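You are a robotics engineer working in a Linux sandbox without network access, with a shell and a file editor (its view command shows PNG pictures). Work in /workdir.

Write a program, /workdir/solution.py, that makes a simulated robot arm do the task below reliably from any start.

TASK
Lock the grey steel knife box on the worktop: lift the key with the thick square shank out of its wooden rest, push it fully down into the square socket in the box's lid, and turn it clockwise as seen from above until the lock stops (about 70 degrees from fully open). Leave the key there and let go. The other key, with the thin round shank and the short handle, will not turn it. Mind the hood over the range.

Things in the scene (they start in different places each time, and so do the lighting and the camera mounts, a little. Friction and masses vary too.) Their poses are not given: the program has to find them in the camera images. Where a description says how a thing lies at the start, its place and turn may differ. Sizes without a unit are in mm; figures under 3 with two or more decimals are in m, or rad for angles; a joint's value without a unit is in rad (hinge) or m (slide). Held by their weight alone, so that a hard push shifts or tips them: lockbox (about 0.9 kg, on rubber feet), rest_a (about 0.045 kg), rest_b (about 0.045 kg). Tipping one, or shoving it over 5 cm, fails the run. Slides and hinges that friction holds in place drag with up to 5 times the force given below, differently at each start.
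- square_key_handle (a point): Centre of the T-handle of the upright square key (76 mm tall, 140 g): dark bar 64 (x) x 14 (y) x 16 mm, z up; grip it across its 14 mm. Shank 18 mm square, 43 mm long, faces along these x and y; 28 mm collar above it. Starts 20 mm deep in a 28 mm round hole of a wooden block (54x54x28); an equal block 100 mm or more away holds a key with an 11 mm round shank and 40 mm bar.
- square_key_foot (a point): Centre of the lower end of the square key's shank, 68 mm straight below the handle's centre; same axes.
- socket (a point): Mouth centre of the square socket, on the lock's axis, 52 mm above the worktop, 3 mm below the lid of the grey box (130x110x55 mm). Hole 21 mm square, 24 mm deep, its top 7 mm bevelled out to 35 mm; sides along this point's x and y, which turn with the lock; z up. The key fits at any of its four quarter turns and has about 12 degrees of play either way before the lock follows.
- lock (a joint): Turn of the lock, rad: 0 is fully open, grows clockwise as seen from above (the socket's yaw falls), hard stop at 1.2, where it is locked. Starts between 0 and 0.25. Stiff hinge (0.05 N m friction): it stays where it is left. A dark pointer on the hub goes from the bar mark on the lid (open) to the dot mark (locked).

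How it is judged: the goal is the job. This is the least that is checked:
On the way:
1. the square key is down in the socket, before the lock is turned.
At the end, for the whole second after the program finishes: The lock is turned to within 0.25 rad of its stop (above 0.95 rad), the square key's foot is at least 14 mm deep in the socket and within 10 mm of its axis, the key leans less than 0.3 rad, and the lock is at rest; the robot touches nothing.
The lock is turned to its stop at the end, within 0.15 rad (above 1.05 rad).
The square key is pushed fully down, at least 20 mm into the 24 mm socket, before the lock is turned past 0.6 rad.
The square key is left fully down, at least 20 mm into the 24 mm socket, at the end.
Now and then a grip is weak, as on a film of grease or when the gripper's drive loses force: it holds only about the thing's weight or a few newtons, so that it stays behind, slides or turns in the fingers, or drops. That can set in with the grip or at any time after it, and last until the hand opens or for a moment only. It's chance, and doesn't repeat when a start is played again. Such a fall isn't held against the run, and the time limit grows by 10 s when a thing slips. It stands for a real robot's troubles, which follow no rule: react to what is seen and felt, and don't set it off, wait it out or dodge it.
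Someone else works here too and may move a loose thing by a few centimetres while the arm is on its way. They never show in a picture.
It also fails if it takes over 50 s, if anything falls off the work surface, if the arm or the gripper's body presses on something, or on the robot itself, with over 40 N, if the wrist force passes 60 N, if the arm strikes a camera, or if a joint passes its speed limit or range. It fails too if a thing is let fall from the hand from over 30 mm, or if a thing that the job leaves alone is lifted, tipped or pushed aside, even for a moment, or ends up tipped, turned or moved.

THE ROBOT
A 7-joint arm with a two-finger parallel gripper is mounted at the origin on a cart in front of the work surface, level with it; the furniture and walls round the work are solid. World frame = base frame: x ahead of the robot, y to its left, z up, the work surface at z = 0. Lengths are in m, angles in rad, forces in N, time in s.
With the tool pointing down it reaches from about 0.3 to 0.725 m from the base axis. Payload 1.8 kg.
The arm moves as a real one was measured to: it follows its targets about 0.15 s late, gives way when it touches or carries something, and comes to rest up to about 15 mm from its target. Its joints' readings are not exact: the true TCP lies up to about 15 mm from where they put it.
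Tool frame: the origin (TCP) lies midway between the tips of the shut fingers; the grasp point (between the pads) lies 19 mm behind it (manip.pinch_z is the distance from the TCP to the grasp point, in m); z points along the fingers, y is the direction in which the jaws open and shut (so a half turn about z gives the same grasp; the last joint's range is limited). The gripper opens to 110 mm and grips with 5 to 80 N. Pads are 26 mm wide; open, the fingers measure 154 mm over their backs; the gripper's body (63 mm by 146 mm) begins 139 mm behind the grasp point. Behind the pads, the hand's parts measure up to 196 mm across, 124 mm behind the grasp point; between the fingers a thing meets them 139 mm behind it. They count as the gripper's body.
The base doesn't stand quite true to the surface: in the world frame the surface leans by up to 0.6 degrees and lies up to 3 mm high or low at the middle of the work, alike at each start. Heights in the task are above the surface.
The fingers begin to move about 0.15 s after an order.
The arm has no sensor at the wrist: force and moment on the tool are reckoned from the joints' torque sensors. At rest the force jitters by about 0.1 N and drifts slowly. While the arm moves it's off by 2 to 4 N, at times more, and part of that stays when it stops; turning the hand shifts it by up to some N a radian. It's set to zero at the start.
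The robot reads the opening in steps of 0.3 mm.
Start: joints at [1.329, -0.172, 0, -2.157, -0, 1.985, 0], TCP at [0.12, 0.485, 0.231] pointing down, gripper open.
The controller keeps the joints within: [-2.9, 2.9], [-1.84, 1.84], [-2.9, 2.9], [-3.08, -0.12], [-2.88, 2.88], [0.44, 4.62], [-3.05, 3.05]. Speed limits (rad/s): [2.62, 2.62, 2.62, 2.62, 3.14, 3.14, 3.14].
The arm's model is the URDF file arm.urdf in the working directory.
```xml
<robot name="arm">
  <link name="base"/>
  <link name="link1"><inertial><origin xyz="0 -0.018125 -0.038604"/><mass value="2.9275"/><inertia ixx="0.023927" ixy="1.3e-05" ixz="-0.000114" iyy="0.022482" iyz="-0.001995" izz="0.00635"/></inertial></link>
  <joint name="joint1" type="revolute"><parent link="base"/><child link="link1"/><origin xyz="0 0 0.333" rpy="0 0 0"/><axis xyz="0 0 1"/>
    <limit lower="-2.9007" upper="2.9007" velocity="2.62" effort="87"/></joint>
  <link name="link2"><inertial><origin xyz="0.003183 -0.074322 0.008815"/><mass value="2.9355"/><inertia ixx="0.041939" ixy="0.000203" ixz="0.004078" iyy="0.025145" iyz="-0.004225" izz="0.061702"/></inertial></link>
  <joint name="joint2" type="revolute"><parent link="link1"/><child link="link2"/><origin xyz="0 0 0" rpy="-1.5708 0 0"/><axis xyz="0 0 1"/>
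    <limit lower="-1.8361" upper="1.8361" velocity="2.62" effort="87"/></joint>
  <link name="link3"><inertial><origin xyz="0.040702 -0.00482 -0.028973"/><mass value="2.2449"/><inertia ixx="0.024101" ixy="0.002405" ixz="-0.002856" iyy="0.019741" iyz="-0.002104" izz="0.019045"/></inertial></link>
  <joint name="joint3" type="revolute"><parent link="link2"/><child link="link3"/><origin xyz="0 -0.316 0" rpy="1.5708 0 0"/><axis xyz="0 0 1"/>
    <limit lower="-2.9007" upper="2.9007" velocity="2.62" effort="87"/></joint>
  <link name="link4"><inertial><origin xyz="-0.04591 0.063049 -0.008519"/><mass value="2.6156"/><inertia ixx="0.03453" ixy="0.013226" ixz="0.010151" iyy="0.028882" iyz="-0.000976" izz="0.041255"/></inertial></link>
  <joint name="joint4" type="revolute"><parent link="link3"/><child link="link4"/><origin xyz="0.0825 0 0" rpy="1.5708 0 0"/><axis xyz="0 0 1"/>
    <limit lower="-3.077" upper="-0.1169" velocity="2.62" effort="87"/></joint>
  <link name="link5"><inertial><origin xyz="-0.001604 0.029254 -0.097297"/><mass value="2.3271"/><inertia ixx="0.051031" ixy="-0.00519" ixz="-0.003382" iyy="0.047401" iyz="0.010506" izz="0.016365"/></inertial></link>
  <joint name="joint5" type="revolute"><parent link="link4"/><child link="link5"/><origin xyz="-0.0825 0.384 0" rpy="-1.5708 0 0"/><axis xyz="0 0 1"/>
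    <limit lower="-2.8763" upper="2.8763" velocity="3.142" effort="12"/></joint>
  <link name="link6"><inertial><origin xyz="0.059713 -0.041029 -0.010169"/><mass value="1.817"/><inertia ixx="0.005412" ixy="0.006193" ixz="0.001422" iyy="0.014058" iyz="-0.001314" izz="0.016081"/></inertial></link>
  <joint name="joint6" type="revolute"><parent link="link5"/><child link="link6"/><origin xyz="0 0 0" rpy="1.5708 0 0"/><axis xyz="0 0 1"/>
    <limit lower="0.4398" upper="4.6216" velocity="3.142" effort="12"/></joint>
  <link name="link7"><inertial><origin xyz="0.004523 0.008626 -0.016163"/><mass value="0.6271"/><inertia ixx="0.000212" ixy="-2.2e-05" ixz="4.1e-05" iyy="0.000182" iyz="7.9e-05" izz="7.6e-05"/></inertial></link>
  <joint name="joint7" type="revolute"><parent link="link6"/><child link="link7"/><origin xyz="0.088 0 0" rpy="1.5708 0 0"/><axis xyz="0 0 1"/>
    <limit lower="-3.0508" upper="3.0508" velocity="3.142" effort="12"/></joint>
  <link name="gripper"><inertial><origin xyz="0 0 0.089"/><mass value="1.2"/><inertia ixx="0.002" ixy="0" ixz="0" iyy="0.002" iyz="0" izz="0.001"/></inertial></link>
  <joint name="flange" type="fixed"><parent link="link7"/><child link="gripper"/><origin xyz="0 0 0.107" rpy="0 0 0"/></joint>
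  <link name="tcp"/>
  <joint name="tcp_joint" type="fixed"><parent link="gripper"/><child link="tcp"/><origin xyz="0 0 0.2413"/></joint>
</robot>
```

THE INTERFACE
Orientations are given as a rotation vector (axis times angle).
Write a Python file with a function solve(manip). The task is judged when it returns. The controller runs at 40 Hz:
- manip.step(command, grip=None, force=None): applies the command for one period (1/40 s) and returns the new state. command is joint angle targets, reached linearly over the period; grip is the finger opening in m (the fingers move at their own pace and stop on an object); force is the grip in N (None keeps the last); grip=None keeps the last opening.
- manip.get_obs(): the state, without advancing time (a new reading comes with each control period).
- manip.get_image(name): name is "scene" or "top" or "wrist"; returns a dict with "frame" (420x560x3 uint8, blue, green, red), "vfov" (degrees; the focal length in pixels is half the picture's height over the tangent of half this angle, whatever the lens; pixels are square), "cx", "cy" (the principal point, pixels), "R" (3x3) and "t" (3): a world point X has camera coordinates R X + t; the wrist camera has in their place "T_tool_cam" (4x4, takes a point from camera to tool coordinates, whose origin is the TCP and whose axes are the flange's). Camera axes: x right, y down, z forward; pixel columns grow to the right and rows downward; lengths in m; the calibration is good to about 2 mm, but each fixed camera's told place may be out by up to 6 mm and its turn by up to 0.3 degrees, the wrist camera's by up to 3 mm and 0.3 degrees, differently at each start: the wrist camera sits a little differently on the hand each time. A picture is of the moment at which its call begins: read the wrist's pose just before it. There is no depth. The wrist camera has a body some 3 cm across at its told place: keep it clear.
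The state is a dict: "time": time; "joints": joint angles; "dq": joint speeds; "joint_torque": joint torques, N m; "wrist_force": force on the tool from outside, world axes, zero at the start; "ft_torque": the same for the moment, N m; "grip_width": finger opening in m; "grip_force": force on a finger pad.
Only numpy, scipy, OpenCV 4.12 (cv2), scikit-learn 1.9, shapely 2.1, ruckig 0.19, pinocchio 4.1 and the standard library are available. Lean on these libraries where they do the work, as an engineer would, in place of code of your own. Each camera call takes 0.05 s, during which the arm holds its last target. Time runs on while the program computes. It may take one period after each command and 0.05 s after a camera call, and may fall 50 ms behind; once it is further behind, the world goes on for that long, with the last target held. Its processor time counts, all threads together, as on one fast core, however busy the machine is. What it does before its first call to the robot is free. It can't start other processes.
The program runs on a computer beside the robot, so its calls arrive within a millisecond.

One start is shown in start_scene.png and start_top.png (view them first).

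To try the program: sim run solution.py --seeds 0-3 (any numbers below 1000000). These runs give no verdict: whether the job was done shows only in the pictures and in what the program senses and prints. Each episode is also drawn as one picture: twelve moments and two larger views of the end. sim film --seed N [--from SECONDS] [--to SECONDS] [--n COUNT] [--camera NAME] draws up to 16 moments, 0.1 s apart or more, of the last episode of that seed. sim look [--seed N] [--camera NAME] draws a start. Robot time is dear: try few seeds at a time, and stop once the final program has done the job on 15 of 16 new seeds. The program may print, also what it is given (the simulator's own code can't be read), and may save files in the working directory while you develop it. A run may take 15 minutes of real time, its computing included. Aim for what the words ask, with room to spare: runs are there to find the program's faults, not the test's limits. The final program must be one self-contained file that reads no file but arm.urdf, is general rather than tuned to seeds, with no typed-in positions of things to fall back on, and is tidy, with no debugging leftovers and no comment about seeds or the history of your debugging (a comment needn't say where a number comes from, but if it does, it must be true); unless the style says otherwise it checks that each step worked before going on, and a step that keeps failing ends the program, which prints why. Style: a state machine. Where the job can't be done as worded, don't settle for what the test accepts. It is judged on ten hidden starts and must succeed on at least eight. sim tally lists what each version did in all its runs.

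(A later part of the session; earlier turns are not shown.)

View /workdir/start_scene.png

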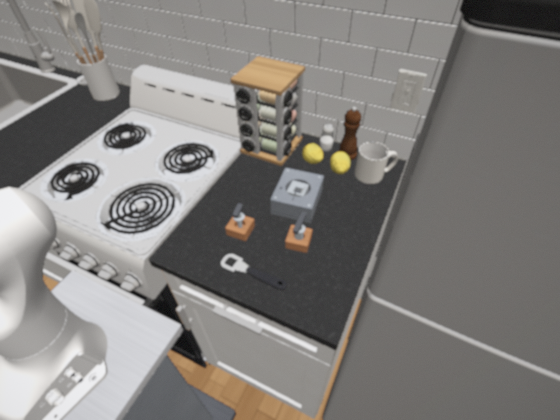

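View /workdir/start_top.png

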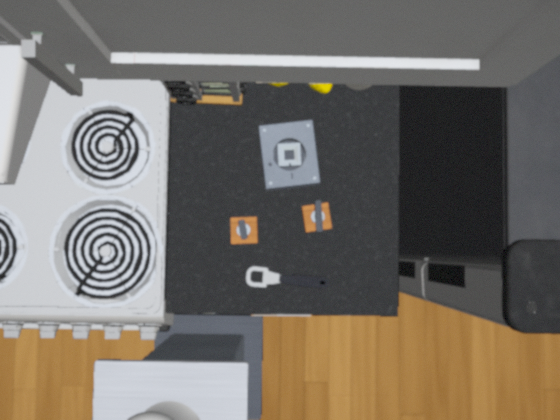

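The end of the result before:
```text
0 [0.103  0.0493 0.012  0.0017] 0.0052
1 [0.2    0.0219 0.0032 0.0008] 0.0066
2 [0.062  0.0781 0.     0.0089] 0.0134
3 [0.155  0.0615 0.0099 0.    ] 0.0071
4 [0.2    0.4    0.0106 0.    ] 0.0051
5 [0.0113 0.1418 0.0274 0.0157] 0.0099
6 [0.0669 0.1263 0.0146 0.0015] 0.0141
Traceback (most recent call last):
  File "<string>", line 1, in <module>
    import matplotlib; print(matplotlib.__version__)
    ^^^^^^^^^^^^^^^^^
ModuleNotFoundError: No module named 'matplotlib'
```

```bash
cd /workdir; cat > g3.py <<'E'
import pickle,cv2,numpy as np
np.set_printoptions(precision=4,suppress=True,linewidth=200)
log,ims=pickle.load(open('d/probe1.pkl','rb'))
W=[i for i in ims if i['name']=='wrist']
def bp(im,u,v,z,tool=False):
    T=im['T_tool_cam'] if tool else im['T']@im['T_tool_cam'];f=210/np.tan(np.radians(im['vfov'])/2)
    d=T[:3,:3]@[(u-im['cx'])/f,(v-im['cy'])/f,1];return T[:3,3]+d*(z-T[2,3])/d[2]
for k,pts in((0,[(169,238),(351,238),(172,273),(349,273),(57,365),(422,365)]),(3,[(219,238),(301,238)]),(4,[(247,238),(272,238)])):
  for p in pts: print(k,W[k]['w'],p,bp(W[k],*p,0,True),bp(W[k],*p,-.11,True))
def c(k,u0,v0,x,y,z): return bp(W[k],u0-70+(x+.5)/4-.5,v0-70+(y+.5)/4-.5,z)
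P=[c(5,283,205,x-560,y-560,.052) for x,y in[(697,758),(932,696),(987,924),(760,978)]]
print([np.linalg.norm(P[i]-P[i-1]) for i in range(4)],np.mean(P,0))
print(np.linalg.norm(c(5,283,205,659-560,835-560,.055)-c(5,283,205,1026-560,835-560,.055)))
P2=[bp(W[5],u,v,.055) for u,v in[(186,144),(333,100),(373,263)]];print([np.linalg.norm(P2[i]-P2[i-1]) for i in (1,2)])
for n,p in(('dot',(660,980)),('bar',(905,1050)),('ptr',(868,940))):
    d=c(5,283,205,p[0]-560,p[1]-560,.054)-np.mean(P,0);print(n,np.hypot(*d[:2]),np.arctan2(d[1],d[0]))
d=P2[1]-P2[2];print(np.arctan2(d[1],d[0]))
cv2.imwrite('m.png',cv2.resize(W[3]['frame'][200:,:],None,fx=3,fy=3,interpolation=cv2.INTER_CUBIC))
E
python g3.py
```

View /workdir/m.png

```text
0 0.11042199999999999 (169, 238) [ 0.0098 -0.0553  0.    ] [ 0.0461 -0.0215 -0.11  ]
0 0.11042199999999999 (351, 238) [0.0097 0.0562 0.    ] [ 0.0461  0.0344 -0.11  ]
0 0.11042199999999999 (172, 273) [-0.0133 -0.0551  0.    ] [ 0.0345 -0.0214 -0.11  ]
0 0.11042199999999999 (349, 273) [-0.0134  0.056   0.    ] [ 0.0345  0.0343 -0.11  ]
0 0.11042199999999999 (57, 365) [-0.0797 -0.1372  0.    ] [ 0.0012 -0.0626 -0.11  ]
0 0.11042199999999999 (422, 365) [-0.08    0.1081  0.    ] [ 0.001   0.0604 -0.11  ]
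3 0.049867999999999996 (219, 238) [ 0.0098 -0.0246  0.    ] [ 0.0461 -0.0062 -0.11  ]
3 0.049867999999999996 (301, 238) [0.0097 0.0256 0.    ] [ 0.0461  0.0191 -0.11  ]
4 0.013974 (247, 238) [ 0.0098 -0.0075  0.    ] [ 0.0461  0.0025 -0.11  ]
4 0.013974 (272, 238) [0.0098 0.0078 0.    ] [ 0.0461  0.0101 -0.11  ]
[np.float64(0.04699615672112964), np.float64(0.047003202357822384), np.float64(0.0476357218807989), np.float64(0.047128136239333186)] [ 0.5648 -0.3457  0.052 ]
0.07159817039987584
[np.float64(0.11284932798305264), np.float64(0.13329775435170232)]
dot 0.04663699081482441 1.652621226448361
bar 0.04538449017482909 2.850150554273157
ptr 0.020422494484359236 2.808644005856602
-0.2843297545419476
```

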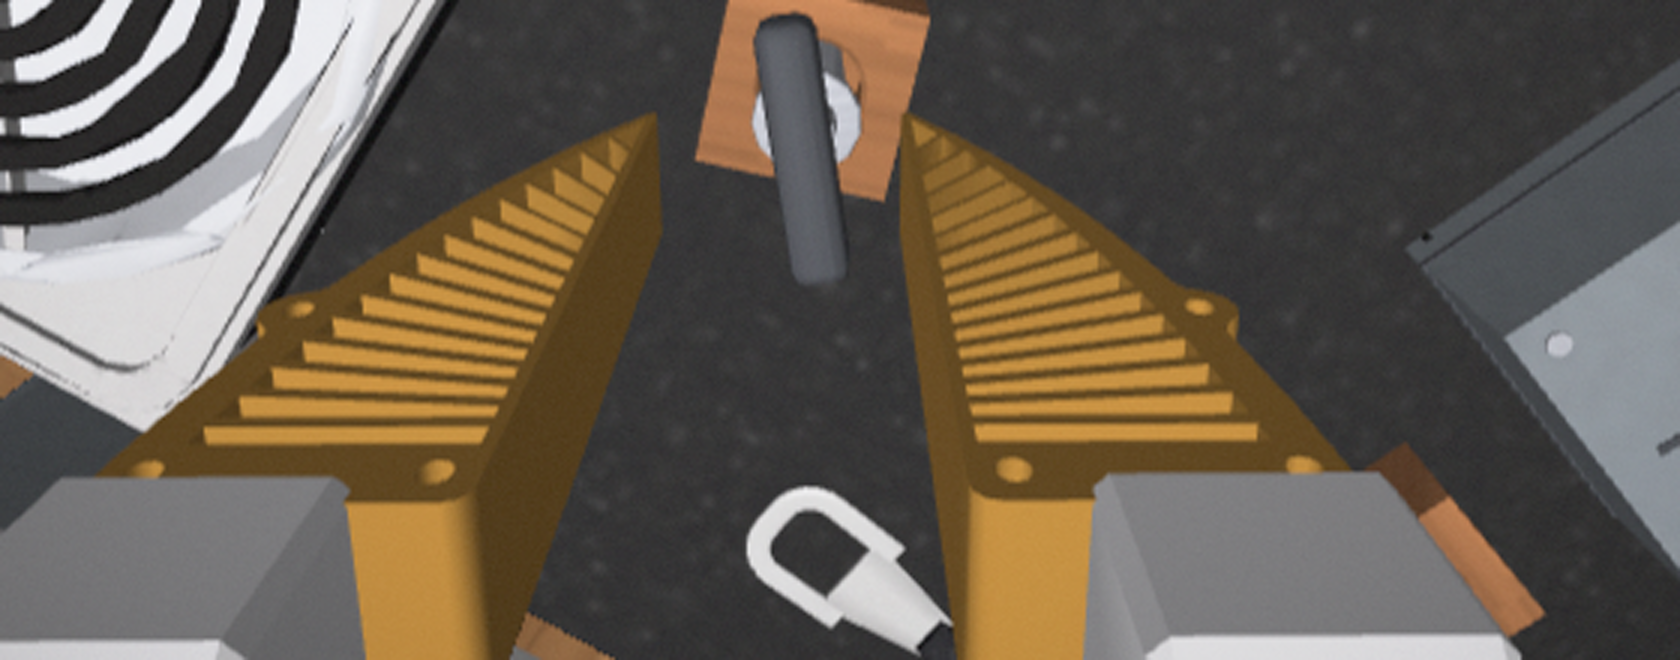

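```bash
cd /workdir; cat > core.py <<'E'
"""Lock the knife box with the square key: a state machine led by the cameras and the joint torques.

Lengths are in m, angles in rad. A hand pose is (x, y, z, yaw, pitch, roll), where zero angles
mean that the fingers point down and the jaws open along the world's y axis.
"""
from collections import deque
from dataclasses import dataclass

import cv2
import numpy as np
import pinocchio as pin
import ruckig
from scipy.optimize import least_squares
from scipy.spatial.transform import Rotation

cv2.setNumThreads(1)

DT = 1 / 40
QUARTER = np.pi / 2
FLIP = np.diag([1.0, -1.0, -1.0])

# The key, in a frame at its handle's centre with z up.
BAR_HALF = np.array([0.032, 0.007, 0.008])
BAR_ROUNDING = 0.004
COLLAR_RADIUS, COLLAR_TOP, COLLAR_BOTTOM = 0.014, -0.021, -0.025
SHANK_HALF, KEY_DROP = 0.009, 0.068
# Its rest, and the box.
REST_SIDE, REST_TOP, REST_HOLE = 0.054, 0.028, 0.020
LID_SIZE, LID_TOP, OPENING_RADIUS = (0.130, 0.110), 0.055, 0.0345
HUB_SIDE, MOUTH_BELOW_LID, SOCKET_DEPTH = 0.046, 0.003, 0.024
LOCK_STOP, KEY_PLAY = 1.2, 0.21
# The kitchen: the free part of the worktop (x and y bounds) and the side of the fridge.
WORKTOP = ((0.27, 0.72), (-0.46, 0.02))
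FRIDGE_Y = -0.49


class StepFailed(Exception):
    """A step did not have the effect it should have had."""


def wrap(angle, period=2 * np.pi):
    return (angle + period / 2) % period - period / 2


def frame(position, yaw=0.0, pitch=0.0, roll=0.0):
    out = np.eye(4)
    out[:3, :3] = pin.rpy.rpyToMatrix(float(roll), float(pitch), float(yaw))
    out[:3, 3] = position
    return out


def frame_of(pose):
    return frame(pose[:3], *pose[3:])


def pose_of(matrix, near_yaw=0.0):
    roll, pitch, yaw = pin.rpy.matrixToRpy(matrix[:3, :3].copy())
    return np.r_[matrix[:3, 3], near_yaw + wrap(yaw - near_yaw), pitch, roll]


def apply(matrix, points):
    return np.asarray(points) @ matrix[:3, :3].T + matrix[:3, 3]


def cuboid(low, high):
    return np.array([[x, y, z] for x in (low[0], high[0]) for y in (low[1], high[1])
                     for z in (low[2], high[2])])


# ---------------------------------------------------------------------------------------- the arm

class Arm:
    """Ruckig trajectories of the hand, with a PI loop against the joints' friction."""

    FREE = np.ones(6)
    SOFT = np.zeros(6)
    MAX_TRIM = np.array([0.02, 0.02, 0.02, 0.08, 0.07, 0.07])
    DRIVEN = [0, 1, 3, 4, 5, 6]

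    def __init__(self, manip):
        self.manip = manip
        self.model = pin.buildModelFromUrdf("arm.urdf")
        self.data = self.model.createData()
        self.tcp = self.model.getFrameId("tcp")
        self.obs = manip.get_obs()
        self.joints = np.array(self.obs["joints"])
        self.target = pose_of(self.hand_frame(self.joints))
        self.recent = deque([self.target.copy()] * 3, maxlen=3)
        self.expected = self.target.copy()
        self.trim = np.zeros(6)
        self.nudge = np.zeros(6)

    def hand_frame(self, joints=None):
        """The tool frame, turned over so that its z axis points up the fingers."""
        pin.framesForwardKinematics(self.model, self.data,
                                    np.asarray(self.obs["joints"] if joints is None else joints))
        out = self.data.oMf[self.tcp].homogeneous.copy()
        out[:3, :3] = out[:3, :3] @ FLIP
        return out

    @property
    def pose(self):
        return pose_of(self.hand_frame(), self.target[3])

    @property
    def width(self):
        return self.obs["grip_width"]

    @property
    def push(self):
        return self.obs["wrist_force"][2]

    @property
    def twist(self):
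        return self.obs["joint_torque"][6]

    def solve_joints(self, pose, joints, rounds=3):
        goal, joints = frame_of(pose), joints.copy()
        for _ in range(rounds):
            now = self.hand_frame(joints)
            error = np.r_[goal[:3, 3] - now[:3, 3], pin.log3(goal[:3, :3] @ now[:3, :3].T)]
            jac = pin.computeFrameJacobian(self.model, self.data, joints, self.tcp,
                                           pin.LOCAL_WORLD_ALIGNED)[:, self.DRIVEN]
            joints[self.DRIVEN] += np.linalg.solve(jac.T @ jac + 1e-5 * np.eye(6), jac.T @ error)
        return joints

    def tick(self, gain=FREE, grip=None, force=None):
        """One period towards self.target. Axes with zero gain keep their trim and so give way."""
        self.recent.append(self.target.copy())
        self.expected += 0.2 * (self.recent[0] - self.expected)
        error = self.expected - self.pose
        self.trim = np.clip(self.trim + 5.0 * DT * gain * error, -self.MAX_TRIM, self.MAX_TRIM)
        self.nudge += 0.6 * gain * (np.clip(0.7 * error, -self.MAX_TRIM, self.MAX_TRIM) - self.nudge)
        wanted = self.solve_joints(self.target + self.trim + self.nudge, self.joints)
        wanted = np.clip(wanted, self.model.lowerPositionLimit + 0.06, self.model.upperPositionLimit - 0.06)
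        change = wanted - self.joints
        self.joints = self.joints + change / max(1.0, np.max(np.abs(change) / (0.75 * DT * self.model.velocityLimit)))
        self.obs = self.manip.step(self.joints, grip=grip, force=force)

    def move(self, goal, speed=0.35, spin=1.5, gain=FREE, until=None):
        """Moves in a straight line. Returns True if `until` cut the move short."""
        request, path = ruckig.InputParameter(6), ruckig.Trajectory(6)
        request.current_position = self.target.tolist()
        request.target_position = [float(v) for v in goal]
        request.max_velocity = [speed] * 3 + [spin] * 3
        request.max_acceleration = [1.0] * 3 + [5.0] * 3
        request.max_jerk = [8.0] * 3 + [40.0] * 3
        request.synchronization = ruckig.Synchronization.Phase
        ruckig.Ruckig(6).calculate(request, path)
        for t in np.arange(DT, path.duration + DT, DT):
            self.target = np.array(path.at_time(min(t, path.duration))[0])
            self.tick(gain)
            if until and until():
                return True
        return False

    def shift(self, dz, **how):
        return self.move(self.target + [0, 0, dz, 0, 0, 0], **how)

    def wait(self, seconds, gain=FREE, until=None):
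        for _ in range(round(seconds / DT)):
            self.tick(gain)
            if until and until():
                return True
        return False

    def settle(self, within=0.0012, until=None):
        def there():
            error = np.abs(self.target - self.pose)
            return (error[:3].max() < within and error[3:].max() < 10 * within
                    and np.abs(self.obs["dq"]).max() < 0.03)
        self.wait(0.9, until=lambda: there() or (until and until()))

    def adopt_pose(self):
        """Takes the place where contact holds the hand as the target, without a jump in the order."""
        here = self.pose
        self.trim = np.clip(self.trim + self.target - here, -self.MAX_TRIM, self.MAX_TRIM)
        self.target, self.expected = here, here.copy()
        self.recent.extend([here.copy()] * 3)

    def jaws(self, opening, force=None, gain=FREE):
        """Moves the fingers and waits until they stand still."""
        self.tick(gain, grip=opening, force=force)
        self.wait(0.2, gain)
        widths = deque(maxlen=4)

        def still():
            widths.append(self.width)
            return len(widths) == 4 and np.ptp(widths) < 0.0004
        self.wait(1.5, gain, still)

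    def look(self, camera="wrist"):
        self.obs = self.manip.get_obs()
        hand, shot = self.hand_frame(), self.manip.get_image(camera)
        if camera != "wrist":
            to_camera = np.eye(4)
            to_camera[:3, :3], to_camera[:3, 3] = shot["R"], shot["t"]
            return View(shot, to_camera)
        view = View(shot, np.linalg.inv(hand @ frame((0, 0, 0), roll=np.pi) @ shot["T_tool_cam"]), hand)
        view.hide_fingers(self.width)
        return view


# ----------------------------------------------------------------------------------------- vision

class View:
    """A picture with its camera's place in the world, and a mask of the pixels to disregard."""

    def __init__(self, shot, to_camera, hand=None):
        self.colour = shot["frame"].astype(np.float32)
        self.blue, self.green, self.red = cv2.split(self.colour)
        self.warmth = self.red - self.blue
        self.to_camera, self.hand = to_camera, hand
        self.eye = np.linalg.inv(to_camera)[:3, 3]
        self.focal = self.colour.shape[0] / 2 / np.tan(np.radians(shot["vfov"]) / 2)
        self.centre = np.array([shot["cx"], shot["cy"]])
        self.clear = np.ones(self.colour.shape[:2], np.float32)

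    def project(self, points):
        seen = apply(self.to_camera, points)
        return self.focal * seen[..., :2] / seen[..., 2:] + self.centre

    def at_height(self, point, z):
        """The point at height z that looks to be in the same place as the given one."""
        ray = np.asarray(point) - self.eye
        return self.eye + ray * (z - self.eye[2]) / ray[2]

    @staticmethod
    def read(image, pixels):
        pixels = np.asarray(pixels, np.float32)
        if pixels.ndim == 2:
            return View.read(image, pixels[None])[0]
        return cv2.remap(image, pixels, None, cv2.INTER_LINEAR)

    def hull(self, points):
        return cv2.convexHull(np.round(self.project(points)).astype(np.int32))

    def hide(self, points):
        """Disregards the convex body with these corners."""
        hull = self.hull(points)
        cv2.fillConvexPoly(self.clear, hull, 0)
        cv2.polylines(self.clear, [hull], True, 0, 3)

    def hide_fingers(self, width):
        sections = ((0.0, 0.015, 0.003), (0.06, 0.016, 0.028), (0.11, 0.018, 0.050), (0.15, 0.022, 0.055))
        for side in (-1, 1):
            corners = [[x, side * (width / 2 + y), z] for z, half, thick in sections
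                       for x in (-half, half) for y in (-0.002, thick)]
            self.hide(apply(self.hand, corners))

    def plan(self, centre, half, step):
        """Pixel map of a level square round `centre`; rows go along x and columns along y."""
        count = round(half / step)
        ticks = step * np.arange(-count, count + 1)
        grid = np.stack(np.meshgrid(ticks, ticks, [0.0], indexing="ij"), -1)[:, :, 0] + centre
        return grid, self.project(grid).astype(np.float32)


@dataclass
class Outline:
    """Points on the edges of a thing, with unit normals that point to the darker side."""
    points: np.ndarray
    normals: np.ndarray

    def __add__(self, other):
        return Outline(np.vstack([self.points, other.points]), np.vstack([self.normals, other.normals]))

    def placed(self, matrix):
        return Outline(apply(matrix, self.points), self.normals @ matrix[:3, :3].T)

    def edges(self):
        """Points, the edge's direction at each, and the normals."""
        return self.points, np.cross([0.0, 0.0, 1.0], self.normals), self.normals

    @staticmethod
    def rectangle(length, width, count, share=0.85):
        along = np.linspace(-share, share, count)
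        points = [p for s in (-1, 1) for a in along for p in ([s, a, 0], [a, s, 0])]
        normals = [n for s in (-1, 1) for _ in along for n in ([s, 0, 0], [0, s, 0])]
        return Outline(np.array(points) * [length / 2, width / 2, 0], np.array(normals, float))

    @staticmethod
    def circle(radius, count, bright_inside):
        angles = np.linspace(0, 2 * np.pi, count, endpoint=False)
        outward = np.c_[np.cos(angles), np.sin(angles), np.zeros(count)]
        return Outline(radius * outward, outward if bright_inside else -outward)


REST_OUTLINE = Outline.rectangle(REST_SIDE, REST_SIDE, 12)
COLLAR_OUTLINE = Outline.circle(COLLAR_RADIUS, 36, True)
LID_OUTLINE = Outline.rectangle(*LID_SIZE, 16) + Outline.circle(OPENING_RADIUS, 32, False)
HUB_OUTLINE = Outline.rectangle(HUB_SIDE, HUB_SIDE, 14, 0.75)


def search(view, image, outline, centre, radius, yaws, step=0.002):
    """Best level placing of an outline near `centre`: position, yaw, and a score of at most 1."""
    margin = int(np.linalg.norm(outline.points, axis=1).max() / step) + 2
    grid, pixels = view.plan(centre, radius + margin * step, step)
    flat = view.read(image, pixels)
    slope = np.dstack([cv2.Sobel(flat, cv2.CV_32F, 0, 1), cv2.Sobel(flat, cv2.CV_32F, 1, 0)])
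    slope /= np.linalg.norm(slope, axis=2, keepdims=True) + 60
    slope *= cv2.erode(view.read(view.clear, pixels), np.ones((3, 3)))[..., None]
    slope = cv2.GaussianBlur(slope, (0, 0), 0.8)
    best = (np.asarray(centre), 0.0, -1.0)
    for yaw in yaws:
        turned = outline.placed(frame((0, 0, 0), yaw))
        template = np.zeros((2 * margin + 1, 2 * margin + 1, 2), np.float32)
        cells = np.round(turned.points[:, :2] / step).astype(int) + margin
        np.add.at(template, tuple(cells.T), -turned.normals[:, :2] / len(cells))
        _, score, _, (column, row) = cv2.minMaxLoc(cv2.matchTemplate(slope, template, cv2.TM_CCORR))
        if score > best[2]:
            best = (grid[row + margin, column + margin], yaw, score)
    return best


def refine(view, image, edges_at, guess, spread, reaches=(5, 3, 2), contrast=8.0):
    """Fits a model's edges to the picture's. Returns the parameters and the count of edge points that agree.

    edges_at(parameters) gives points, edge directions and normals; `spread` says how far each
    parameter may be from the guess; `reaches` are the pixels searched in each round.
    """
    guess, spread = np.asarray(guess, float), np.asarray(spread, float)
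    scaled, agreeing = np.zeros(len(guess)), 0
    for reach in reaches:
        points, tangents, normals = edges_at(guess + scaled * spread)
        pixels = view.project(points)
        across = (view.project(points + 0.001 * tangents) - pixels) @ [[0, 1], [-1, 0]]
        across /= np.linalg.norm(across, axis=1, keepdims=True) + 1e-9
        across *= np.sign(np.sum(across * (view.project(points + 0.001 * normals) - pixels), 1))[:, None]
        steps = np.arange(-reach - 1, reach + 1.01, 0.5)
        lines = pixels[:, None] + steps[:, None] * across[:, None]
        profile, clear = view.read(image, lines), view.read(view.clear, lines) > 0.99
        fall = np.maximum(profile[:, :-2] - profile[:, 2:], 0) * (clear[:, :-2] & clear[:, 2:])
        offsets = steps[1:-1]
        peak = 1 + np.argmax((fall * np.exp(-0.5 * (offsets / (1.2 * reach)) ** 2))[:, 1:-1], 1)
        around = peak[:, None] + [-1, 0, 1]
        strength = np.take_along_axis(fall, around, 1)
        good = (strength[:, 1] > contrast) & clear[:, len(steps) // 2]
        if good.sum() < 6:
            return guess, 0
        found = (pixels + across * (np.sum(strength * offsets[around], 1) / (strength.sum(1) + 1e-6))[:, None])[good]

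        def misfit(s):
            off = view.project(edges_at(guess + s * spread)[0][good]) - found
            return np.r_[np.sum(off * across[good], 1), 0.5 * s]
        fit = least_squares(misfit, scaled, loss="soft_l1" if reach > 3 else "cauchy", f_scale=0.6,
                            max_nfev=6, diff_step=None)
        scaled, agreeing = fit.x, int(np.sum(np.abs(fit.fun[:-len(guess)]) < 1.0))
    return guess + scaled * spread, agreeing


def fit_level(view, image, outline, position, yaw, spread_z):
    """Position and yaw of a level outline, and the share of its points that agree."""
    fit, agreeing = refine(view, image, lambda p: outline.placed(frame(p[:3], p[3])).edges(),
                           np.r_[position, yaw], [0.01, 0.01, spread_z, 0.2])
    return fit[:3], fit[3], agreeing / len(outline.points)


def key_parts():
    """The key as convex bodies: bar, neck, collar and shank."""
    ring = Outline.circle(1.0, 12, True).points

    def cylinder(radius, low, high):
        return np.vstack([radius * ring + [0, 0, z] for z in (low, high)])
    return (cuboid(-BAR_HALF, BAR_HALF), cylinder(0.007, COLLAR_TOP, 0.0),
            cylinder(COLLAR_RADIUS, COLLAR_BOTTOM, COLLAR_TOP),
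            cuboid((-SHANK_HALF, -SHANK_HALF, -KEY_DROP), (SHANK_HALF, SHANK_HALF, COLLAR_BOTTOM)))


KEY_PARTS = key_parts()


def bar_edges(key, eye, long_share=0.8):
    """The silhouette of the dark rounded bar of a key at `key`, seen from `eye`."""
    eye = apply(np.linalg.inv(key), eye)
    along, across = np.linspace(-long_share, long_share, 18) * BAR_HALF[0], np.linspace(-0.003, 0.003, 5)
    core = BAR_HALF - BAR_ROUNDING
    spine = np.array([[x, s * core[1], 0] for s in (-1, 1) for x in along]
                     + [[s * core[0], y, 0] for s in (-1, 1) for y in across])
    tangents = np.array([[s, 0, 0] for s in (-1, 1) for _ in along]
                        + [[0, -s, 0] for s in (-1, 1) for _ in across], float)
    outward = np.cross(eye - spine, tangents)
    outward /= np.linalg.norm(outward, axis=1, keepdims=True)
    points = spine + BAR_ROUNDING * outward
    points[:, 2] += np.sign(outward[:, 2]) * core[2]
    return apply(key, points), tangents @ key[:3, :3].T, -outward @ key[:3, :3].T


@dataclass
class Box:
    lid: np.ndarray
    yaw: float
    socket_yaw: float

    @property
    def mouth(self):
        return self.lid - [0, 0, MOUTH_BELOW_LID]

    @property
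    def lock(self):
        return LOCK_STOP / 2 + wrap(self.yaw - self.socket_yaw - LOCK_STOP / 2, QUARTER)


def find_box(view, near, radius, yaws):
    """The box's lid and the turn of its hub, or None."""
    lid, yaw, _ = search(view, view.blue, LID_OUTLINE, near, radius, yaws, 0.0025)
    lid, yaw, share = fit_level(view, view.blue, LID_OUTLINE, lid, yaw, 0.015 if view.hand is not None else 0.001)
    if share < 0.3:
        return None
    mouth = lid - [0, 0, MOUTH_BELOW_LID]
    _, turn, _ = search(view, view.blue, HUB_OUTLINE, mouth, 0.001, np.arange(0, QUARTER, 0.07), 0.001)
    fit, agreeing = refine(view, view.blue, lambda p: HUB_OUTLINE.placed(frame(p[:3], p[3])).edges(),
                           np.r_[mouth, turn], [0.0005, 0.0005, 0.0005, 0.2], (3, 2))
    return Box(lid, yaw, fit[3]) if agreeing >= 10 else None


def find_upright_key(view, handle, radius, spread_z=0.0005):
    """Frame of an upright key whose handle is near `handle`, by its collar and bar, or None."""
    collar, _, score = search(view, view.blue, COLLAR_OUTLINE, handle + [0, 0, COLLAR_TOP], radius, [0.0], 0.001)
    if score < 0.15:
        return None
    handle = collar - [0, 0, COLLAR_TOP]
    strip = np.array([[x, y, 0.003] for x in np.linspace(-0.028, 0.028, 21) for y in (-0.005, 0.0, 0.005)])
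    yaws = np.arange(-QUARTER, QUARTER, 0.04)
    pixels = view.project(np.array([apply(frame(handle, yaw), strip) for yaw in yaws]))
    yaw = yaws[np.argmin(np.minimum(view.read(view.red, pixels), 150).mean(1))]

    def edges_at(p):
        key = frame(p[:3], p[3])
        collar_edges = COLLAR_OUTLINE.placed(key @ frame((0, 0, COLLAR_TOP))).edges()
        return tuple(np.vstack(pair) for pair in zip(bar_edges(key, view.eye), collar_edges))
    fit, agreeing = refine(view, view.blue + view.red, edges_at, np.r_[handle, yaw],
                           [0.005, 0.005, spread_z, 0.3], (4, 2, 2), 25.0)
    return frame(fit[:3], fit[3]) if agreeing >= 14 else None


def bar_shortfall(view, key):
    """How much the colour where a long bar would end differs from the bar's own, as a share of it."""
    def colour(xs):
        points = [[x, y, BAR_HALF[2]] for x in xs for y in (-0.0015, 0.0, 0.0015)]
        return view.read(view.colour, view.project(apply(key, points))).mean(0)
    middle = colour(np.linspace(-0.012, 0.012, 9))
    ends = [colour(side * np.linspace(0.023, 0.027, 3)) for side in (-1, 1)]
    return float(np.mean([np.linalg.norm(end - middle) for end in ends]) / np.linalg.norm(middle))


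def find_rest(view, near, radius):
    """Centre of the top of a wooden rest near `near`, or None."""
    top, yaw, _ = search(view, view.warmth, REST_OUTLINE, near, radius, np.arange(0, QUARTER, 0.13))
    top, _, share = fit_level(view, view.warmth, REST_OUTLINE, top, yaw, 0.015 if view.hand is not None else 0.001)
    return top if share > 0.4 else None


def find_rests(view):
    """Centres of the tops of all wooden rests in a picture from above."""
    step = 0.002
    grid, pixels = view.plan(np.r_[np.mean(WORKTOP, 1), REST_TOP], 0.25, step)
    blue, green, red = cv2.split(view.read(view.colour, pixels))
    inside = np.all((grid[..., :2] > np.min(WORKTOP, 1)) & (grid[..., :2] < np.max(WORKTOP, 1)), -1)
    wood = (inside & (red - blue > 40) & (red - green > 20)).astype(np.uint8)
    count, labels = cv2.connectedComponents(cv2.morphologyEx(wood, cv2.MORPH_CLOSE, np.ones((11, 11))))
    rests = []
    for label in range(1, count):
        blob = grid[labels == label]
        sides = cv2.minAreaRect(blob[:, :2].astype(np.float32))[1]
        if 0.75 * REST_SIDE < min(sides) and max(sides) < 1.5 * REST_SIDE:
            rests.append(find_rest(view, blob.mean(0), 0.012))
    return [rest for rest in rests if rest is not None]
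E
cat > t1.py <<'E'
from core import *
import pickle,time
np.set_printoptions(precision=4,suppress=True,linewidth=200)
log,ims=pickle.load(open('d/probe1.pkl','rb'))
def mk(im):
    if im['name']!='wrist':
        T=np.eye(4);T[:3,:3]=im['R'];T[:3,3]=im['t'];return View(im,T)
    h=im['T']@frame((0,0,0),roll=np.pi);v=View(im,np.linalg.inv(im['T']@im['T_tool_cam']),h);v.hide_fingers(im['w']);return v
top=[i for i in ims if i['name']=='top'][0]
H=np.array([0,0,KEY_DROP-REST_HOLE])
for s in range(31):
    im=dict(top)
    if s: im['frame']=cv2.imread(f'tops/{s}.png')
    t=time.process_time();v=mk(im);R=find_rests(v);K=[find_upright_key(v,r+H,.008) for r in R]
    b=find_box(v,np.r_[np.mean(WORKTOP,1),LID_TOP],.2,np.arange(-QUARTER,QUARTER,.1))
    print(s,[(pose_of(k)[[0,1,3]],round(bar_shortfall(v,k),2)) if k is not None else None for k in K],b and (b.lid,round(b.yaw,2),round(b.lock,2)),round(time.process_time()-t,2))
W=[i for i in ims if i['name']=='wrist'];out=[]
for k in (1,2,3):
    t=time.process_time();v=mk(W[k]);r=find_rest(v,np.array([.475,-.08,.028]),.05);K=find_upright_key(v,r+H,.008);print(r,pose_of(K),bar_shortfall(v,K),time.process_time()-t)
    im=(v.colour*(.6+.4*v.clear[...,None])).astype(np.uint8);im=cv2.resize(im,None,fx=2,fy=2)
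    for p in np.vstack([v.project(bar_edges(K,v.eye)[0]),v.project(COLLAR_OUTLINE.placed(K@frame((0,0,COLLAR_TOP))).points)]):cv2.circle(im,tuple((p*2+.5).round().astype(int)),1,(0,255,0),-1)
    out.append(im)
v=mk(W[1]);r=find_rest(v,np.array([.44,-.33,.028]),.05);K=find_upright_key(v,r+H,.008);print(r,pose_of(K),bar_shortfall(v,K))
for k in (4,5):
    t=time.process_time();v=mk(W[k]);b=find_box(v,np.array([.57,-.33,.055]),.05,np.arange(-.6,.1,.08));print(b,b.lock,time.process_time()-t)
im=(v.colour*(.6+.4*v.clear[...,None])).astype(np.uint8);im=cv2.resize(im,None,fx=2,fy=2)
for p in v.project((LID_OUTLINE.placed(frame(b.lid,b.yaw))+HUB_OUTLINE.placed(frame(b.mouth,b.socket_yaw))).points):cv2.circle(im,tuple((p*2+.5).round().astype(int)),1,(0,0,255),-1)
cv2.imwrite('m.png',np.vstack([np.hstack(out[:2]),np.hstack([out[2],im])]))
E
OMP_NUM_THREADS=1 python t1.py
```

View /workdir/m.png

```text
0 [(array([ 0.4385, -0.3287, -0.7446]), 0.42), (array([ 0.473 , -0.0819,  0.7353]), 0.02)] (array([ 0.5679, -0.3355,  0.0731]), np.float64(-0.3), np.float64(0.04)) 0.19
1 [(array([ 0.4578, -0.2898,  0.2412]), 0.36), (array([ 0.5063, -0.1338, -0.4898]), 0.02)] (array([ 0.6453, -0.1993,  0.0806]), np.float64(0.29), np.float64(0.08)) 0.2
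2 [(array([ 0.5343, -0.1263,  0.521 ]), 0.02), (array([ 0.5563, -0.2192, -0.3163]), 0.48)] (array([ 0.5066, -0.3258,  0.055 ]), np.float64(-0.22), np.float64(0.14)) 0.19
3 [(array([ 0.4296, -0.3572, -0.4081]), 0.49), (array([ 0.4424, -0.092 , -0.6139]), 0.02)] (array([ 0.6383, -0.2709,  0.0555]), np.float64(0.07), np.float64(0.25)) 0.19
4 [(array([ 0.396 , -0.2833,  0.5015]), 0.44), (array([ 0.4213, -0.1184,  0.6932]), 0.01)] (array([ 0.5613, -0.271 ,  0.0716]), np.float64(-0.22), np.float64(0.24)) 0.2
5 [(array([ 0.3997, -0.0503,  0.0103]), 0.34), (array([ 0.509 , -0.3858,  0.0096]), 0.01)] (array([ 0.4911, -0.1931,  0.0539]), np.float64(-0.11), np.float64(0.06)) 0.19
6 [(array([ 0.4356, -0.1117,  0.271 ]), 0.37), (array([ 0.4683, -0.3991, -0.3885]), 0.01)] (array([ 0.5235, -0.2384,  0.0549]), np.float64(-0.09), np.float64(0.03)) 0.19
7 [(array([ 0.4188, -0.2925, -0.7341]), 0.38), (array([ 0.4461, -0.007 ,  1.0334]), 0.01)] (array([ 0.6181, -0.1651,  0.0839]), np.float64(-0.14), np.float64(0.04)) 0.19
8 [(array([ 0.43  , -0.0958,  0.1509]), 0.53), (array([ 0.4737, -0.3294, -0.1619]), 0.02)] (array([ 0.4894, -0.2066,  0.055 ]), np.float64(0.2), np.float64(0.04)) 0.19
9 [(array([ 0.3802, -0.0989, -0.308 ]), 0.4), (array([ 0.5443, -0.2648,  0.1762]), 0.01)] (array([ 0.5193, -0.1474,  0.0545]), np.float64(0.16), np.float64(0.2)) 0.19
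10 [(array([ 0.4507, -0.3262, -0.258 ]), 0.38), (array([ 0.5133, -0.0186, -0.1105]), 0.01)] (array([ 0.5415, -0.2269,  0.0543]), np.float64(-0.18), np.float64(0.21)) 0.19
11 [(array([ 0.3927, -0.0975,  0.5572]), 0.43), (array([ 0.4963, -0.3721, -0.3824]), 0.02)] (array([ 0.5504, -0.1779,  0.072 ]), np.float64(-0.29), np.float64(0.05)) 0.19
12 [(array([ 0.413 , -0.3476,  0.2591]), 0.37), (array([ 0.4892, -0.0151, -0.1161]), 0.01)] (array([ 0.5019, -0.1541,  0.0545]), np.float64(-0.22), np.float64(0.24)) 0.19
13 [(array([ 0.4716, -0.273 ,  0.0786]), 0.38), (array([ 0.5839, -0.2193, -0.2539]), 0.01)] (array([ 0.6036, -0.0864,  0.0698]), np.float64(-0.12), np.float64(0.2)) 0.19
14 [(array([ 0.3804, -0.0878, -0.0796]), 0.33), (array([ 0.485 , -0.2039,  0.3192]), 0.01)] (array([ 0.5913, -0.329 ,  0.0722]), np.float64(0.25), np.float64(0.23)) 0.19
15 [(array([ 0.3768, -0.0757, -0.026 ]), 0.37), (array([ 0.5096, -0.378 , -0.1123]), 0.02)] (array([ 0.5479, -0.1285,  0.0702]), np.float64(-0.26), np.float64(0.23)) 0.19
16 [(array([ 0.4197, -0.3727,  0.3268]), 0.54), (array([ 0.469 , -0.1008,  0.0923]), 0.02)] (array([ 0.5782, -0.3337,  0.0545]), np.float64(-0.08), np.float64(0.08)) 0.18
17 [(array([ 0.4673, -0.1452, -0.1918]), 0.34), (array([ 0.517 , -0.3533, -0.0472]), 0.02)] (array([ 0.5903, -0.1583,  0.0835]), np.float64(-0.06), np.float64(0.11)) 0.18
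18 [(array([ 0.4253, -0.1444, -0.0951]), 0.42), (array([ 0.4777, -0.3137,  0.2421]), 0.03)] (array([ 0.552 , -0.1817,  0.0543]), np.float64(-0.24), np.float64(0.15)) 0.19
19 [(array([ 0.4181, -0.197 ,  0.0281]), 0.01), (array([ 0.4525, -0.108 , -0.6672]), 0.46)] (array([ 0.6352, -0.1891,  0.047 ]), np.float64(-0.24), np.float64(0.02)) 0.19
20 [(array([ 0.4061, -0.0321, -0.081 ]), 0.32), (array([ 0.4632, -0.3351,  0.429 ]), 0.02)] (array([ 0.5107, -0.1485,  0.0672]), np.float64(0.04), np.float64(0.15)) 0.19
21 [(array([ 0.4116, -0.0886,  0.0505]), 0.37), (array([ 0.4147, -0.2194, -0.2889]), 0.01)] (array([ 0.5754, -0.273 ,  0.042 ]), np.float64(-0.27), np.float64(0.17)) 0.19
22 [(array([ 0.4064, -0.0257, -0.0853]), 0.36), (array([ 0.4854, -0.2831,  0.2211]), 0.01)] (array([ 0.4967, -0.131 ,  0.0547]), np.float64(0.08), np.float64(0.03)) 0.19
23 [(array([ 0.4603, -0.3198, -0.3595]), 0.46), (array([ 0.5292, -0.1718, -0.0824]), 0.04)] (array([ 0.6309, -0.2718,  0.0543]), np.float64(-0.26), np.float64(0.16)) 0.18
24 [(array([ 0.4569, -0.3432,  0.3162]), 0.4), (array([ 0.506 , -0.0661, -0.8367]), 0.02)] (array([ 0.5928, -0.2465,  0.0744]), np.float64(0.01), np.float64(0.11)) 0.19
25 [(array([ 0.3855, -0.3513, -0.176 ]), 0.34), (array([ 0.4612, -0.1067, -0.0525]), 0.02)] (array([ 0.5416, -0.2656,  0.0547]), np.float64(-0.09), np.float64(0.03)) 0.18
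26 [(array([ 0.4239, -0.0981, -0.3178]), 0.39), (array([ 0.4683, -0.3689, -0.2237]), 0.02)] (array([ 0.5181, -0.2028,  0.0548]), np.float64(0.13), np.float64(0.22)) 0.19
27 [(array([ 0.4662, -0.1812,  0.2443]), 0.02), (array([ 0.4736, -0.3027,  0.1514]), 0.4)] (array([ 0.6114, -0.2666,  0.045 ]), np.float64(-0.12), np.float64(0.22)) 0.19
28 [(array([ 0.4614, -0.2961,  0.0913]), 0.51), (array([ 0.4921, -0.0972, -0.2093]), 0.02)] (array([ 0.6319, -0.2386,  0.0636]), np.float64(-0.25), np.float64(0.09)) 0.19
29 [(array([ 0.3997, -0.3823,  0.6133]), 0.45), (array([ 0.5139, -0.1205,  0.4975]), 0.02)] (array([ 0.498 , -0.2755,  0.0551]), np.float64(-0.14), np.float64(0.08)) 0.19
30 [(array([ 0.4302, -0.3116, -0.2884]), 0.03), (array([ 0.4391, -0.1346, -0.4626]), 0.49)] (array([ 0.5568, -0.2866,  0.0547]), np.float64(0.04), np.float64(0.16)) 0.19
[ 0.4692 -0.0913  0.0357] [ 0.4691 -0.0906  0.0835  0.7319 -0.      0.    ] 0.04387236014008522 0.03762492999999978
[ 0.4732 -0.092   0.0371] [ 0.4725 -0.0917  0.0849  0.7367 -0.      0.    ] 0.02267058566212654 0.03692606899999973
[ 0.4734 -0.0911  0.036 ] [ 0.4714 -0.0916  0.0785  0.7476 -0.      0.    ] 0.02356783114373684 0.03825567000000074
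[ 0.4378 -0.3371  0.0402] [ 0.4369 -0.3373  0.0883  0.2022 -0.      0.    ] 0.47787415981292725
Box(lid=array([ 0.5663, -0.3487,  0.0638]), yaw=np.float64(-0.2841480338990133), socket_yaw=np.float64(1.2604047373454608)) 0.02624355555042246 0.03851019000000022
Box(lid=array([ 0.5671, -0.3467,  0.0634]), yaw=np.float64(-0.28387494717014294), socket_yaw=np.float64(1.2543337983897251)) 0.03258758123502836 0.03986731999999993
```

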